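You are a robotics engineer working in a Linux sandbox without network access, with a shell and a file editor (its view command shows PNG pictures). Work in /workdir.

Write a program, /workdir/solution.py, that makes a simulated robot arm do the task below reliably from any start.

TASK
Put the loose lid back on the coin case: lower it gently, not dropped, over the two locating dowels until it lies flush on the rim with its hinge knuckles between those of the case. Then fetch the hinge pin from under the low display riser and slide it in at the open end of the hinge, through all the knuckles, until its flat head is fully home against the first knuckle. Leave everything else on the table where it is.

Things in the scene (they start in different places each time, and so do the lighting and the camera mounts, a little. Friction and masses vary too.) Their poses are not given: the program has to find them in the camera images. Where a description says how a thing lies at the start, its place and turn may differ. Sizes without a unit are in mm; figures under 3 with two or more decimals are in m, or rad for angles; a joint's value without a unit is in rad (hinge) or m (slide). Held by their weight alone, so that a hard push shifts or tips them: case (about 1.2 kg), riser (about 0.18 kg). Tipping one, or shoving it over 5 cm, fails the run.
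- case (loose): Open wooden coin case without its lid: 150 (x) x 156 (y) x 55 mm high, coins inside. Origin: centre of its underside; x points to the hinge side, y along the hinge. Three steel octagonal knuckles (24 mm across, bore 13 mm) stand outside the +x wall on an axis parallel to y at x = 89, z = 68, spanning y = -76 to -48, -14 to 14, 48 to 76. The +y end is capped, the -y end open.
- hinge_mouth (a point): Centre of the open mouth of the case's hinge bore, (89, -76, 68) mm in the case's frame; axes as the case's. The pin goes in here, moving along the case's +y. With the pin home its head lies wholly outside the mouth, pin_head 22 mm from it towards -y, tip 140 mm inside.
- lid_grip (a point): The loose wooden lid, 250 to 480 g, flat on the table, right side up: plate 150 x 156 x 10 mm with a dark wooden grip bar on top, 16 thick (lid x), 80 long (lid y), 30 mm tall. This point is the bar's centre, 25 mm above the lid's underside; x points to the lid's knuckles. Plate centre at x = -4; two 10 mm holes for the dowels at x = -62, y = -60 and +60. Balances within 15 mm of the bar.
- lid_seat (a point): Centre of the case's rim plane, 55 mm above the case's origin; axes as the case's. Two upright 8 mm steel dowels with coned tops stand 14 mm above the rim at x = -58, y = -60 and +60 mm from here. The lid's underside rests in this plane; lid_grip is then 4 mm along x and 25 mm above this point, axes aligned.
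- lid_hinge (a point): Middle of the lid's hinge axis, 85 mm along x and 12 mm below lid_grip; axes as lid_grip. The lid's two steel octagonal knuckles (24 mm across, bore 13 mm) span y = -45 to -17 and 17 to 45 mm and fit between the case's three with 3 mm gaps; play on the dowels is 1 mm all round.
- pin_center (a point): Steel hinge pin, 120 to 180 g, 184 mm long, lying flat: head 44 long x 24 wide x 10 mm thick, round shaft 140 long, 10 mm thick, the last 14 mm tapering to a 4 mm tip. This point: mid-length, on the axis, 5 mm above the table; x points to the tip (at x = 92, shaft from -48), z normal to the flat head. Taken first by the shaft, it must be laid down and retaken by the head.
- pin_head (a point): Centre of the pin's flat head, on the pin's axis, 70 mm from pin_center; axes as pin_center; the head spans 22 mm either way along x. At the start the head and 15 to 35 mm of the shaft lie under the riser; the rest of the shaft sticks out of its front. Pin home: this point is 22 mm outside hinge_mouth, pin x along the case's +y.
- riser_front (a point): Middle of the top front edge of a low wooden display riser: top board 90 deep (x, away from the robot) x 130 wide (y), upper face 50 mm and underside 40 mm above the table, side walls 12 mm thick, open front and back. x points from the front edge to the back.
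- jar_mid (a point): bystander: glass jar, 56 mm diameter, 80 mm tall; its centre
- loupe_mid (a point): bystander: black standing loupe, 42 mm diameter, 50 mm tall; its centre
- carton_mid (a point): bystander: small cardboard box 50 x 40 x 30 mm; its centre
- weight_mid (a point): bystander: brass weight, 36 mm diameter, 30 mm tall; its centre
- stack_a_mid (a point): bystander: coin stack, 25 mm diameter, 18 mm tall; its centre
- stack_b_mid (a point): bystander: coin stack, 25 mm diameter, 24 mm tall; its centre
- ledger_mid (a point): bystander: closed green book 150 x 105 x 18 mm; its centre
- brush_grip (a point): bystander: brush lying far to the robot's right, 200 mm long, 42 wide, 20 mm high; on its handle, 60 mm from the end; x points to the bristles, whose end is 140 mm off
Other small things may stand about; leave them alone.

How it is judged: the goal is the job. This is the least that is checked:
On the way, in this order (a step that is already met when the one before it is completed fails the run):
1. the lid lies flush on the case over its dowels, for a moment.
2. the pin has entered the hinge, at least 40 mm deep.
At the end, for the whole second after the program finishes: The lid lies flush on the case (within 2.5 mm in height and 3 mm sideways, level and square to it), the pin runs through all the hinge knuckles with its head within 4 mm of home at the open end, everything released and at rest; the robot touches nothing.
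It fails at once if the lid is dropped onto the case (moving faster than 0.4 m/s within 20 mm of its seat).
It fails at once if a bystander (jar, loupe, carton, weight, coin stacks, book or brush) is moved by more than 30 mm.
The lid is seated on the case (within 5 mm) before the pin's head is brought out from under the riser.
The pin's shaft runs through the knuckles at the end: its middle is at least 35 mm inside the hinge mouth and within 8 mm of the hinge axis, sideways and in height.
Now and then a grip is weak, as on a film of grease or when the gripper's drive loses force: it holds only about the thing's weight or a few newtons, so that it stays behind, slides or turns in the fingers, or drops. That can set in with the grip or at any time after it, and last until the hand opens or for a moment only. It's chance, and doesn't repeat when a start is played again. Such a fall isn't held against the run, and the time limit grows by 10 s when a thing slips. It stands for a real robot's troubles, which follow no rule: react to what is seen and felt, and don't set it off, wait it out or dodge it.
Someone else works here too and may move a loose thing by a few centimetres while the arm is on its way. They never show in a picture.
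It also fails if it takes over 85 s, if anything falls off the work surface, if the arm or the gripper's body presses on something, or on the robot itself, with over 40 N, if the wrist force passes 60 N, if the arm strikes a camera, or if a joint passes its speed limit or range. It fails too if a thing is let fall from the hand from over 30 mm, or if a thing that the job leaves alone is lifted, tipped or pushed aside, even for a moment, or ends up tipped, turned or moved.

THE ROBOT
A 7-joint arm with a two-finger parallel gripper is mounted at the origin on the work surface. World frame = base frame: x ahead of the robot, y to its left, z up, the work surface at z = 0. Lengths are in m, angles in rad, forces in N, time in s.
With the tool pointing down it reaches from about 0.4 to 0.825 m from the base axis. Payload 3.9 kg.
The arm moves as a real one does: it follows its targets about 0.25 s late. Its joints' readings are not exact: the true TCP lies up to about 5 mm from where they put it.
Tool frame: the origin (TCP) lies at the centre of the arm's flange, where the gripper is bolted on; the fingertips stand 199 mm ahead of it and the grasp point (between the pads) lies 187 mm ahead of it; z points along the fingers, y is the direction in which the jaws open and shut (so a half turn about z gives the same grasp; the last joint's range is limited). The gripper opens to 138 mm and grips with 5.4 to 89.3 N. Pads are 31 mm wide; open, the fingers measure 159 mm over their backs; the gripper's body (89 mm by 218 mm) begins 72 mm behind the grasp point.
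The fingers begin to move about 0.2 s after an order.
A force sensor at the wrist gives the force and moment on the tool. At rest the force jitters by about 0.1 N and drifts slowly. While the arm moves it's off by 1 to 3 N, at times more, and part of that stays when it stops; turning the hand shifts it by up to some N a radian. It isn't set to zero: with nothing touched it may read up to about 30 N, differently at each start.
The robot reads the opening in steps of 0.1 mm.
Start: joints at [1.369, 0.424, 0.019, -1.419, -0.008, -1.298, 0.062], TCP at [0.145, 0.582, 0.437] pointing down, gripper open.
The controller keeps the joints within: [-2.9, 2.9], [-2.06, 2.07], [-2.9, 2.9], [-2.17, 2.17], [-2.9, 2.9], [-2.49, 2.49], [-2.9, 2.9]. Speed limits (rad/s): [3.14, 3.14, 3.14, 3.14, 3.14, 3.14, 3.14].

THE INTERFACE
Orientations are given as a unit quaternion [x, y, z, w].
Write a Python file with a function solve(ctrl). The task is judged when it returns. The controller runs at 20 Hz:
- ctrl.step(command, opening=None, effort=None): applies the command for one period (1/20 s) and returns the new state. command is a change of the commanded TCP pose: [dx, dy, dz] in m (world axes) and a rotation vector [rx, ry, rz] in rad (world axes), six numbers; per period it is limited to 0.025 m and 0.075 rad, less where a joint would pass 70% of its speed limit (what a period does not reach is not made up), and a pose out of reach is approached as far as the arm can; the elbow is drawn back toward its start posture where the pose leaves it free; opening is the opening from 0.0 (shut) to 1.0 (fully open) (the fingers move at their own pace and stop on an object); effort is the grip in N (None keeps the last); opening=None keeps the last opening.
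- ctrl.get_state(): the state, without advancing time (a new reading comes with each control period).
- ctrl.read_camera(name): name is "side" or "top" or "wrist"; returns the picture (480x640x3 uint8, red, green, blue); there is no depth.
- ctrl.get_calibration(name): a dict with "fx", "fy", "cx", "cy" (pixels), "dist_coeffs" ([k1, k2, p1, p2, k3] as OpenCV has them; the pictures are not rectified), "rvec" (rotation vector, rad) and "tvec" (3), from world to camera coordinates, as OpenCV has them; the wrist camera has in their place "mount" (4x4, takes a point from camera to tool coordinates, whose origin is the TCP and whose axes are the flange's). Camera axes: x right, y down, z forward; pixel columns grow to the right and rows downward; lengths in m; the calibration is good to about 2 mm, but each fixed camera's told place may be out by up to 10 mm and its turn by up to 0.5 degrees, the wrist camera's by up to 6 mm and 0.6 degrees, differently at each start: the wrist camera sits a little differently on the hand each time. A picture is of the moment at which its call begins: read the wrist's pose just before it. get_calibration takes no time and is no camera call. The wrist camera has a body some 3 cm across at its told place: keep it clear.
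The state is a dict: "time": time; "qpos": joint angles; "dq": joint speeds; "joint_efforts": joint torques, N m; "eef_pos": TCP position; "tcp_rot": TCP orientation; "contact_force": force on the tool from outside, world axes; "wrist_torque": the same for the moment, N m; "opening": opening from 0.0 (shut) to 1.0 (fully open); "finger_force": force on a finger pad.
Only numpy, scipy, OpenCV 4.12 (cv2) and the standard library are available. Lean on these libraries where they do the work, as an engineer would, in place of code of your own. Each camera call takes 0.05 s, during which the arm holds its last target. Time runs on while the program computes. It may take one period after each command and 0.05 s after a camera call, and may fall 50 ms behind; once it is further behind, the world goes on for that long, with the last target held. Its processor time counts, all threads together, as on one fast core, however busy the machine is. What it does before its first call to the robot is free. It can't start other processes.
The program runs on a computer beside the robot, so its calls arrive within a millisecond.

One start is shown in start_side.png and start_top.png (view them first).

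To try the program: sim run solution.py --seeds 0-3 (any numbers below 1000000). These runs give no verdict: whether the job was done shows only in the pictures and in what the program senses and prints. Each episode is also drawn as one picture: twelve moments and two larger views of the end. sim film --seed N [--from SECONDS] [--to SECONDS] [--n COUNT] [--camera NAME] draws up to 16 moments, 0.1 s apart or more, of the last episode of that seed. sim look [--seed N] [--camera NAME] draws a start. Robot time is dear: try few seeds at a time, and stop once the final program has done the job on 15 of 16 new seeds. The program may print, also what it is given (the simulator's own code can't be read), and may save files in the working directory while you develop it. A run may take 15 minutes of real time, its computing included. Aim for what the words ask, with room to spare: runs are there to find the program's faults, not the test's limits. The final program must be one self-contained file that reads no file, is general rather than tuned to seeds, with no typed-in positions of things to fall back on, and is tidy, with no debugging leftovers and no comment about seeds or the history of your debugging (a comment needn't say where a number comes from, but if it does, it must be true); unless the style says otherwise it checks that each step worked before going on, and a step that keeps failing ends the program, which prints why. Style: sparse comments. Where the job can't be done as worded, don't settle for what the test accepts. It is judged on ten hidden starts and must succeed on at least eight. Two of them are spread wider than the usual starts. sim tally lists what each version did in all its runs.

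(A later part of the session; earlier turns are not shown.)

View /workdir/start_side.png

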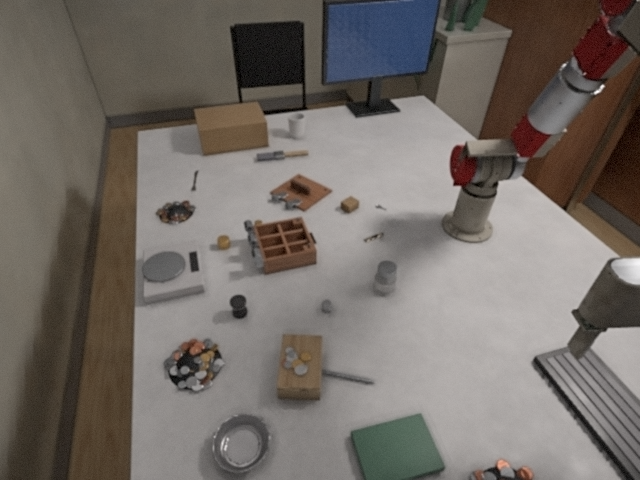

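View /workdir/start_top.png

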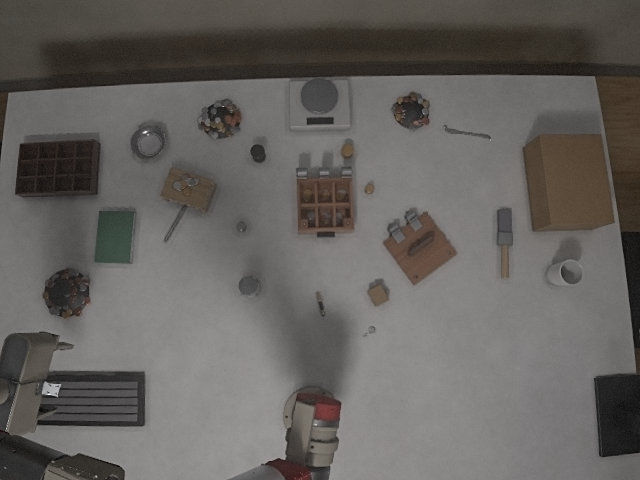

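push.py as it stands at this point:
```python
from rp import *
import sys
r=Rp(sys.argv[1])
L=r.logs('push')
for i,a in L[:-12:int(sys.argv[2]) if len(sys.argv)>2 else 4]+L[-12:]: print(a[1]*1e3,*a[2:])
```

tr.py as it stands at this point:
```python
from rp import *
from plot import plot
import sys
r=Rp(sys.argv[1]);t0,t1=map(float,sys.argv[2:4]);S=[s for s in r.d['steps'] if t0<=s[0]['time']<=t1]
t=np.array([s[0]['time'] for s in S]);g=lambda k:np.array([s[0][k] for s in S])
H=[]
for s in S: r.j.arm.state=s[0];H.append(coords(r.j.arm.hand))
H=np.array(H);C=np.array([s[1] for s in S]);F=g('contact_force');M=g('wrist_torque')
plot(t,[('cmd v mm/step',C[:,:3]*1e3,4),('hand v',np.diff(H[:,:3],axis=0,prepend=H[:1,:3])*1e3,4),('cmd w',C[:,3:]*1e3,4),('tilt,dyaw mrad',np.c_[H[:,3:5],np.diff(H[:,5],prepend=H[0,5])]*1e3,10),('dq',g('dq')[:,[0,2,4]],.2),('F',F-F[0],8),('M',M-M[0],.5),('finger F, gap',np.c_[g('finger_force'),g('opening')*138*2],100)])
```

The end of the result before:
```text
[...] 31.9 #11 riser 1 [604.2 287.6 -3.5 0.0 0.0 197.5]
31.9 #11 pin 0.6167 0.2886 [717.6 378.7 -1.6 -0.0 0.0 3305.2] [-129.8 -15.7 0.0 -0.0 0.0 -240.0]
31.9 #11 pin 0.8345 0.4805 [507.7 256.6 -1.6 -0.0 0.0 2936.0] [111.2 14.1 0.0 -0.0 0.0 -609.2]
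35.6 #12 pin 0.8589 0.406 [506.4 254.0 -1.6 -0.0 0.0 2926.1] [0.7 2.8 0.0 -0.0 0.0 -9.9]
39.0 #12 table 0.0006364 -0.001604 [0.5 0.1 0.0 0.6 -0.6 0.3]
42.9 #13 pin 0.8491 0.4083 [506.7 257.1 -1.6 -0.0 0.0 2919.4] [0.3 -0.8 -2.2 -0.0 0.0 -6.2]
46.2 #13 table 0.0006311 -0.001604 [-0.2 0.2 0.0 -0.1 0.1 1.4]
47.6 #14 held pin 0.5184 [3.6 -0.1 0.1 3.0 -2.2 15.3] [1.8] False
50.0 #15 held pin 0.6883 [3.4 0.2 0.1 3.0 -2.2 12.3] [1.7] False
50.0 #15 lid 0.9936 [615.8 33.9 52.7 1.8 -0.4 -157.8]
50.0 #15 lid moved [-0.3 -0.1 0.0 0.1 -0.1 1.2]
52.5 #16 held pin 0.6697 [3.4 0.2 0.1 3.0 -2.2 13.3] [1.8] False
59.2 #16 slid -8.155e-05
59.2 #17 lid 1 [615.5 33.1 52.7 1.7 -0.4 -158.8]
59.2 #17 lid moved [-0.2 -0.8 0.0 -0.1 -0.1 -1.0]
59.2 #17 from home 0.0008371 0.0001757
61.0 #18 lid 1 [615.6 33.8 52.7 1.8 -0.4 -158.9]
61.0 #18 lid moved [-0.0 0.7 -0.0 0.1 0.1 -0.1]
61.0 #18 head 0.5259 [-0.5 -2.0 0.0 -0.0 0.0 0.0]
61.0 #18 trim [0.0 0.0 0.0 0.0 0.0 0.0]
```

```bash
cd /workdir && for n in 9 10 11; do echo RUN $n; python3 push.py $n 6; done; python3 tr.py 10 50 53
```

View /workdir/m2.png

```text
RUN 9
[-165.64    0.16   -0.72    1.3    -0.41    1.48] [0. 0. 0.] [0. 0. 0.]
[-164.2     0.87   -2.79    4.21   -1.08    0.12] [0. 0. 0.] [0. 0. 0.]
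[-160.07    1.07   -1.67    2.72   -0.55   -2.02] [0. 0. 0.] [0. 0. 0.]
[-152.65    0.34    0.06    0.26   -0.2    -0.71] [0. 0. 0.] [0. 0. 0.]
[-145.61    0.14    0.26   -0.01   -0.07    0.03] [-0.24 -0.1  -0.12] [ 0.    0.   -0.01]
[-139.01    0.15    0.25    0.01   -0.05    0.03] [0.14 0.12 0.79] [ 0. -0. -0.]
[-132.44    0.14    0.26   -0.01   -0.05   -0.  ] [-0.1   0.13  0.4 ] [-0.   -0.   -0.01]
[-125.84    0.15    0.26    0.02   -0.06   -0.01] [-0.2   0.28 -0.01] [ 0.    0.   -0.01]
[-119.23    0.15    0.25    0.03   -0.06    0.  ] [0.14 0.47 0.13] [ 0.01 -0.   -0.01]
[-111.98    0.19    0.26    0.04    0.05   -0.19] [0.03 0.12 0.33] [ 0.    0.01 -0.  ]
[-100.88    0.11    0.28   -0.03   -0.11    0.07] [0.19 0.42 0.26] [ 0.    0.01 -0.01]
[-89.     0.13   0.26   0.01  -0.07   0.06] [0.07 0.62 0.48] [ 0.01 -0.   -0.  ]
[-77.05   0.12   0.27  -0.02  -0.06   0.02] [ 0.16 -0.15  0.04] [ 0.01 -0.   -0.  ]
[-65.05   0.13   0.26   0.    -0.06   0.02] [0.08 0.11 0.35] [0. 0. 0.]
[-53.06   0.13   0.26  -0.01  -0.06   0.  ] [0.17 0.26 0.46] [-0.   -0.01 -0.01]
[-41.05   0.12   0.26  -0.    -0.06   0.01] [0.21 0.5  0.29] [ 0.01 -0.   -0.  ]
[-29.05   0.12   0.26  -0.01  -0.08  -0.  ] [0.15 0.07 0.56] [ 0.  0. -0.]
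[-17.06   0.14   0.26   0.02  -0.05   0.02] [ 0.31 -0.03  0.39] [ 0. -0. -0.]
[-15.06   0.14   0.26   0.02  -0.07  -0.02] [0.44 0.06 0.21] [ 0. -0. -0.]
[-13.05   0.13   0.26   0.01  -0.09   0.03] [0.26 0.2  0.19] [ 0. -0. -0.]
[-11.1    0.12   0.25   0.02  -0.14   0.16] [0.32 0.36 0.21] [ 0.01 -0.   -0.  ]
[-9.28  0.11  0.25  0.03 -0.15  0.5 ] [0.3  0.31 0.23] [ 0. -0.  0.]
[-7.58  0.05  0.26  0.01 -0.12  1.09] [0.25 0.26 0.17] [ 0.   -0.01  0.  ]
[-5.98  0.    0.25  0.02 -0.11  1.93] [0.47 0.04 0.22] [-0.   -0.01 -0.  ]
[-4.5  -0.06  0.25  0.02 -0.11  2.9 ] [0.36 0.01 0.37] [-0.   -0.02 -0.  ]
[-3.13 -0.14  0.25  0.01 -0.1   3.92] [0. 0. 0.] [0. 0. 0.]
[-1.85 -0.21  0.24  0.02 -0.11  4.97] [-0.21  0.03 -0.08] [0.   0.01 0.  ]
[-1.32 -0.23  0.28  0.15  1.29  3.67] [-0.81  0.13 -0.32] [0.01 0.1  0.  ]
[-1.31 -0.17  0.28  0.12  1.05  0.82] [-0.95  0.05 -0.49] [0.   0.12 0.01]
RUN 10
[-165.66    0.23   -0.53    1.3    -0.47    0.44] [0. 0. 0.] [0. 0. 0.]
[-164.11    1.02   -2.76    4.75   -1.63   -0.07] [0. 0. 0.] [0. 0. 0.]
[-159.51    0.87   -0.9     1.72   -0.65   -1.52] [0. 0. 0.] [0. 0. 0.]
[-152.8     0.48    0.18    0.08   -0.13   -1.02] [0. 0. 0.] [0. 0. 0.]
[-145.7     0.21    0.26   -0.02   -0.06   -0.05] [ 0.25  0.3  -0.01] [-0.  0.  0.]
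[-139.05    0.18    0.26   -0.01   -0.06    0.05] [0.25 0.09 0.14] [-0.  0.  0.]
[-132.47    0.19    0.26   -0.01   -0.05    0.01] [ 0.28  0.21 -0.11] [-0.    0.01 -0.  ]
[-125.88    0.19    0.25   -0.01   -0.06   -0.02] [ 0.33  0.32 -0.41] [ 0.    0.01 -0.  ]
[-119.28    0.2     0.25    0.     -0.05   -0.01] [ 0.11 -0.19  0.17] [-0.01  0.01 -0.  ]
[-111.97    0.23    0.25    0.02    0.02   -0.15] [ 0.38  0.4  -0.31] [-0.    0.02  0.  ]
[-100.93    0.15    0.27   -0.04   -0.09    0.05] [0.39 0.48 0.36] [-0.    0.01 -0.  ]
[-89.04   0.16   0.27  -0.02  -0.07   0.06] [0.5  0.39 0.22] [-0.  0.  0.]
[-77.09   0.17   0.26  -0.01  -0.05   0.  ] [ 0.02 -0.15  0.01] [-0.    0.01 -0.  ]
[-65.09   0.17   0.26  -0.02  -0.07   0.  ] [ 0.5  -0.11  0.44] [-0.01  0.   -0.  ]
[-53.09   0.17   0.26  -0.03  -0.06  -0.  ] [ 0.89  0.09 -0.45] [-0.    0.01  0.  ]
[-41.09   0.17   0.26  -0.01  -0.06   0.01] [0.72 0.56 0.1 ] [-0. -0.  0.]
[-29.09   0.17   0.25  -0.01  -0.06   0.01] [ 0.56  0.07 -0.12] [-0. -0.  0.]
[-17.09   0.17   0.25  -0.01  -0.06   0.01] [ 0.96 -0.26  0.26] [-0.    0.01  0.  ]
[-6.24 -0.05  0.26 -0.02 -0.11  1.95] [ 0.46 -0.05  0.11] [ 0.   -0.01  0.  ]
[-0.93 -0.58  0.29 -0.25  0.67  5.37] [0.   0.09 0.19] [0.   0.08 0.01]
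[-0.98 -0.12  0.26  0.16  0.49  3.23] [0.24 0.18 0.47] [-0.    0.04  0.  ]
[-0.89 -0.04  0.25  0.23  0.34  2.67] [0.36 0.25 0.45] [0.   0.05 0.  ]
[-0.89 -0.02  0.26  0.11  0.21  1.97] [0.39 0.28 0.36] [-0.    0.06  0.01]
[-0.9   0.01  0.22 -0.07  0.04  1.22] [0.43 0.22 0.34] [-0.01  0.05  0.  ]
[-0.87  0.03  0.22 -0.19  0.04  0.61] [0.26 0.22 0.3 ] [-0.01  0.07  0.  ]
[-0.85  0.07  0.23 -0.29 -0.   -0.08] [0.12 0.12 0.3 ] [-0.01  0.06  0.  ]
[-0.86  0.19  0.23 -0.19 -0.08 -0.81] [0.16 0.06 0.23] [-0.01  0.06  0.  ]
[-0.85  0.29  0.22 -0.14 -0.12 -1.47] [0.13 0.06 0.24] [-0.01  0.07  0.  ]
[-0.85  0.37  0.23 -0.14 -0.17 -2.19] [0.26 0.03 0.22] [-0.01  0.06  0.01]
[-0.84  0.45  0.23 -0.13 -0.21 -2.85] [0.38 0.02 0.23] [-0.01  0.07  0.  ]
[-0.85  0.54  0.23 -0.12 -0.26 -3.57] [0.39 0.04 0.3 ] [-0.01  0.07 -0.  ]
[-0.85  0.62  0.23 -0.11 -0.32 -4.32] [0.42 0.05 0.36] [-0.01  0.07  0.  ]
RUN 11
[-165.66    0.2    -0.43    0.95   -0.17    0.83] [0. 0. 0.] [0. 0. 0.]
[-164.37    0.79   -2.24    3.49   -0.35   -0.04] [0. 0. 0.] [0. 0. 0.]
[-160.16    1.18   -2.74    4.19   -0.41   -2.01] [0. 0. 0.] [0. 0. 0.]
[-152.7     0.34   -0.14    0.5    -0.2    -0.68] [0. 0. 0.] [0. 0. 0.]
[-145.65    0.21    0.24    0.04   -0.08    0.03] [-0.11  0.33 -0.34] [ 0.01 -0.01 -0.  ]
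[-139.04    0.2     0.24    0.03   -0.05    0.05] [-0.57  0.19  0.08] [ 0.    0.01 -0.  ]
[-132.47    0.2     0.24    0.03   -0.07    0.  ] [-0.43  0.05  0.12] [0.01 0.01 0.  ]
[-125.87    0.2     0.24    0.02   -0.06   -0.  ] [0.06 0.42 0.2 ] [ 0.01 -0.    0.  ]
[-119.28    0.2     0.25    0.01   -0.06   -0.01] [-0.21  0.57  0.04] [0.01 0.   0.  ]
[-112.02    0.21    0.24    0.03    0.05   -0.19] [-0.39  0.19 -0.06] [-0.    0.01  0.01]
[-100.91    0.18    0.24    0.03   -0.11    0.08] [-0.29  0.33  0.16] [ 0.    0.01 -0.01]
[-89.04   0.18   0.24   0.01  -0.09   0.07] [-0.55  0.29  0.22] [-0.    0.01  0.  ]
[-77.09   0.18   0.25   0.02  -0.07   0.02] [-0.21 -0.2  -0.01] [0.   0.01 0.  ]
[-65.09   0.18   0.24   0.02  -0.07   0.  ] [-0.59 -0.   -0.33] [-0.    0.01 -0.  ]
[-53.09   0.19   0.22   0.04  -0.07   0.01] [-0.61 -0.15 -0.18] [-0.  0.  0.]
[-41.09   0.19   0.23   0.04  -0.08   0.  ] [-0.5   0.56  0.11] [0.01 0.   0.  ]
[-29.09   0.19   0.23   0.05  -0.08  -0.  ] [-0.64  0.29 -0.33] [0. 0. 0.]
[-17.09   0.17   0.2   -0.04  -0.08   0.01] [-0.28  0.19 -0.01] [-0.  0.  0.]
[-6.02  0.26  0.18 -0.27 -0.15  1.61] [-0.3  -0.24  0.11] [-0.01 -0.01 -0.01]
[-1.2   0.13  0.21 -0.83 -0.19  3.07] [-0.27 -0.23  0.06] [-0.09  0.01 -0.07]
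[-1.19  0.16  0.17 -0.64 -0.07  2.22] [-0.4  -0.23  0.15] [-0.06 -0.01 -0.05]
[-1.15  0.16  0.15 -0.59 -0.04  1.9 ] [-0.4  -0.11  0.16] [-0.04 -0.01 -0.04]
[-1.09  0.17  0.14 -0.56 -0.05  1.56] [-0.46 -0.05  0.17] [-0.03 -0.   -0.03]
[-1.02  0.17  0.13 -0.52 -0.03  1.23] [-0.42  0.02  0.17] [-0.01  0.   -0.01]
[-0.91  0.21  0.12 -0.34 -0.05  0.81] [-0.31  0.08  0.17] [-0.  0. -0.]
[-0.82  0.34  0.12  0.05 -0.06  0.18] [-0.23  0.09  0.2 ] [ 0. -0. -0.]
[-0.75  0.36  0.11  0.14 -0.02 -0.07] [-0.1   0.11  0.3 ] [ 0.   -0.01 -0.  ]
[-0.69  0.41  0.1   0.31 -0.   -0.53] [0.02 0.13 0.38] [ 0.   -0.01 -0.  ]
[-0.6   0.43  0.09  0.41 -0.02 -0.88] [0.07 0.14 0.45] [ 0.   -0.02 -0.  ]
[-0.48  0.46  0.08  0.51  0.02 -1.21] [0.06 0.19 0.46] [ 0.01 -0.02  0.  ]
[-0.35  0.47  0.08  0.58  0.03 -1.52] [0.08 0.2  0.44] [ 0.01 -0.01  0.01]
[-0.13  0.49  0.08  0.62  0.01 -1.78] [0.06 0.18 0.42] [ 0.01 -0.01  0.01]
```

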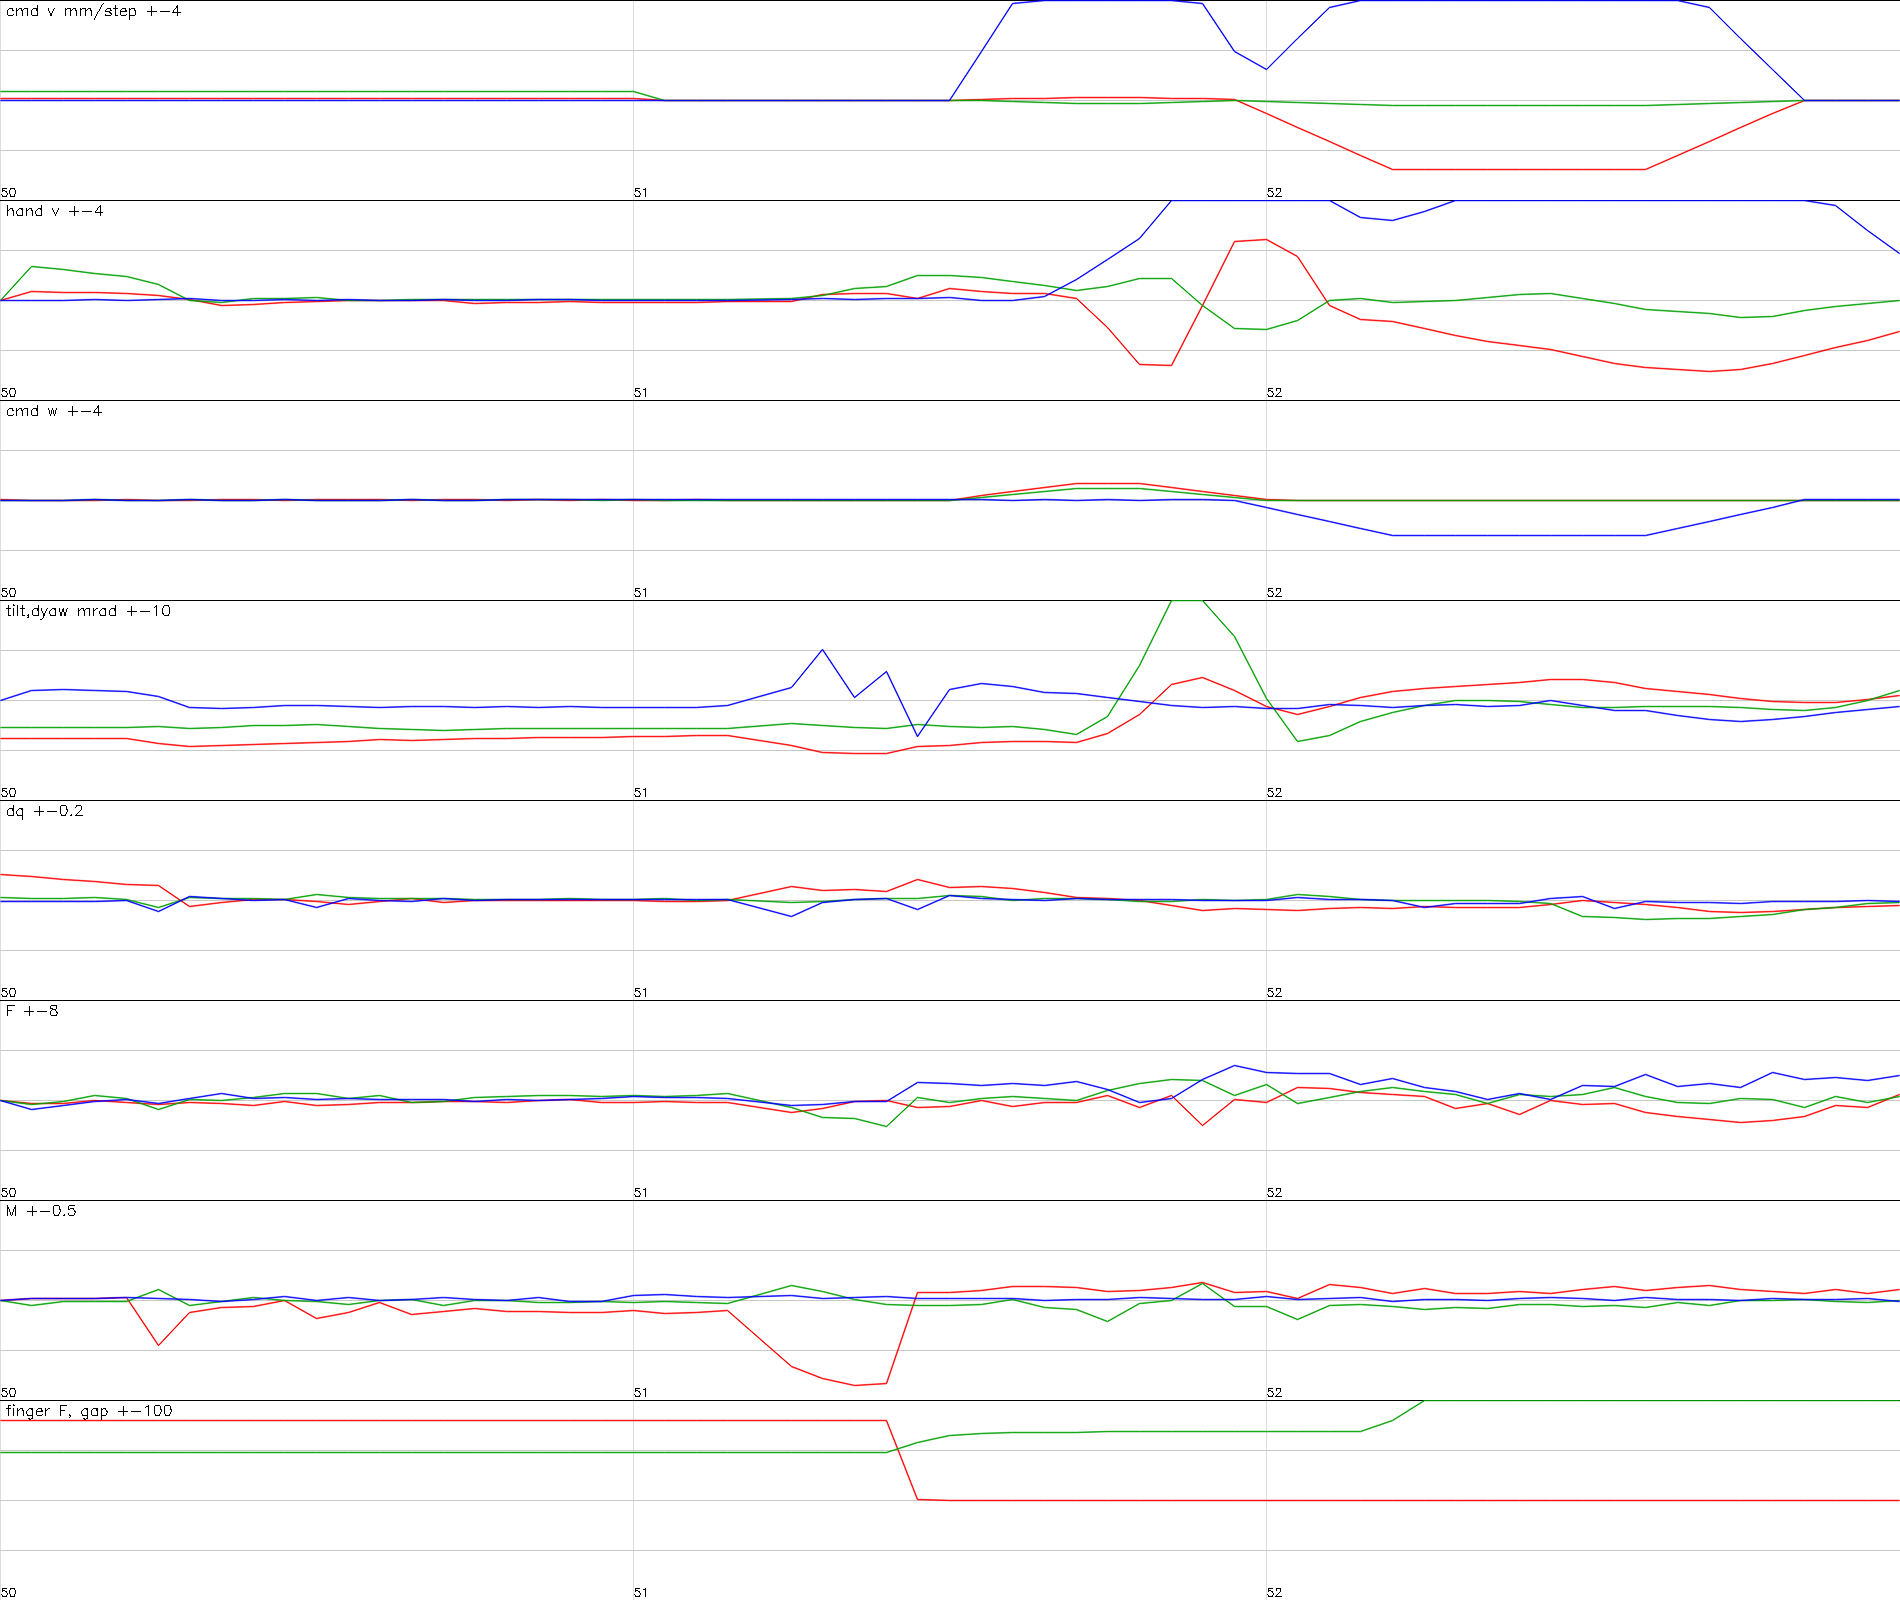

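```bash
cd /workdir && cat > wk.py <<'EOF'
import pickle,glob,sys,numpy as np
for n in sys.argv[1:]:
    d=pickle.load(open(glob.glob(f'd/run_{n}_*')[0],'rb'))
    op=1;ev=[];cur=None;t0=None
    for st,c,k in d['steps']:
        if k.get('opening') is not None:
            if k['opening']==0 and op!=0: t0=st['time']; cur=[]
            if k['opening']>0 and op==0:
                a=np.array(cur); a=a[a[:,0]>t0+0.5]
                if len(a): 
                    w=a[a[:,1]<60]
                    print(n,'grip %.1f-%.1f gap %.1f'%(t0,st['time'],np.median(a[:,2])*138), 'weak %.2f-%.2f'%(w[0,0],w[-1,0]) if len(w) else '', np.round(w[:12,1],1) if len(w) else '')
                cur=None
            op=k['opening']
        if cur is not None: cur.append((st['time'],st['finger_force'],st['opening']))
EOF
python3 wk.py 2 3 4 5 6 7 8 9 10 11; sim --help; sim run --help
```

```text
2 grip 9.6-16.9 gap 15.8  
3 grip 9.6-17.0 gap 15.8  
3 grip 23.9-26.1 gap 8.9  
3 grip 32.0-44.8 gap 23.4 weak 33.33-33.33 [17.]
4 grip 10.4-17.2 gap 15.8  
4 grip 24.9-27.1 gap 8.7  
4 grip 34.2-37.0 gap 23.5  
4 grip 47.0-61.2 gap 23.5  
5 grip 12.3-20.1 gap 15.8  
5 grip 28.1-30.8 gap 8.7  
5 grip 37.8-53.4 gap 23.5 weak 38.36-38.56 [49.9 49.8 49.8 49.8 49.8]
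5 grip 63.3-77.7 gap 23.5  
6 grip 10.7-19.3 gap 15.8  
7 grip 10.1-21.3 gap 15.8  
7 grip 28.9-29.8 gap 9.3 weak 29.49-29.79 [31.2 30.8 30.9 30.9 30.8 30.8 30.8]
7 grip 35.9-37.0 gap 8.7  
7 grip 43.6-44.8 gap 8.7  
8 grip 10.3-18.1 gap 15.8  
8 grip 25.6-26.8 gap 8.9  
8 grip 33.5-34.8 gap 8.7  
8 grip 41.6-43.7 gap 8.7  
8 grip 50.7-53.6 gap 23.5  
9 grip 11.0-21.3 gap 15.8  
9 grip 30.0-33.0 gap 8.9  
9 grip 41.2-53.9 gap 23.5  
10 grip 10.8-19.3 gap 15.8  
10 grip 27.9-30.5 gap 8.7  
10 grip 38.2-51.2 gap 23.5  
11 grip 10.5-18.7 gap 15.8  
11 grip 27.4-29.6 gap 8.9 weak 29.50-29.60 [22.  15.4 14.7]
11 grip 39.2-41.0 gap 23.7  
11 grip 46.4-59.3 gap 23.5  
usage: sim [-h] {run,look,film,tally} ...

positional arguments:
  {run,look,film,tally}

options:
  -h, --help            show this help message and exit
usage: sim run [-h] [--seeds SEEDS] [--film] program

positional arguments:
  program

options:
  -h, --help     show this help message and exit
  --seeds SEEDS
  --film
```

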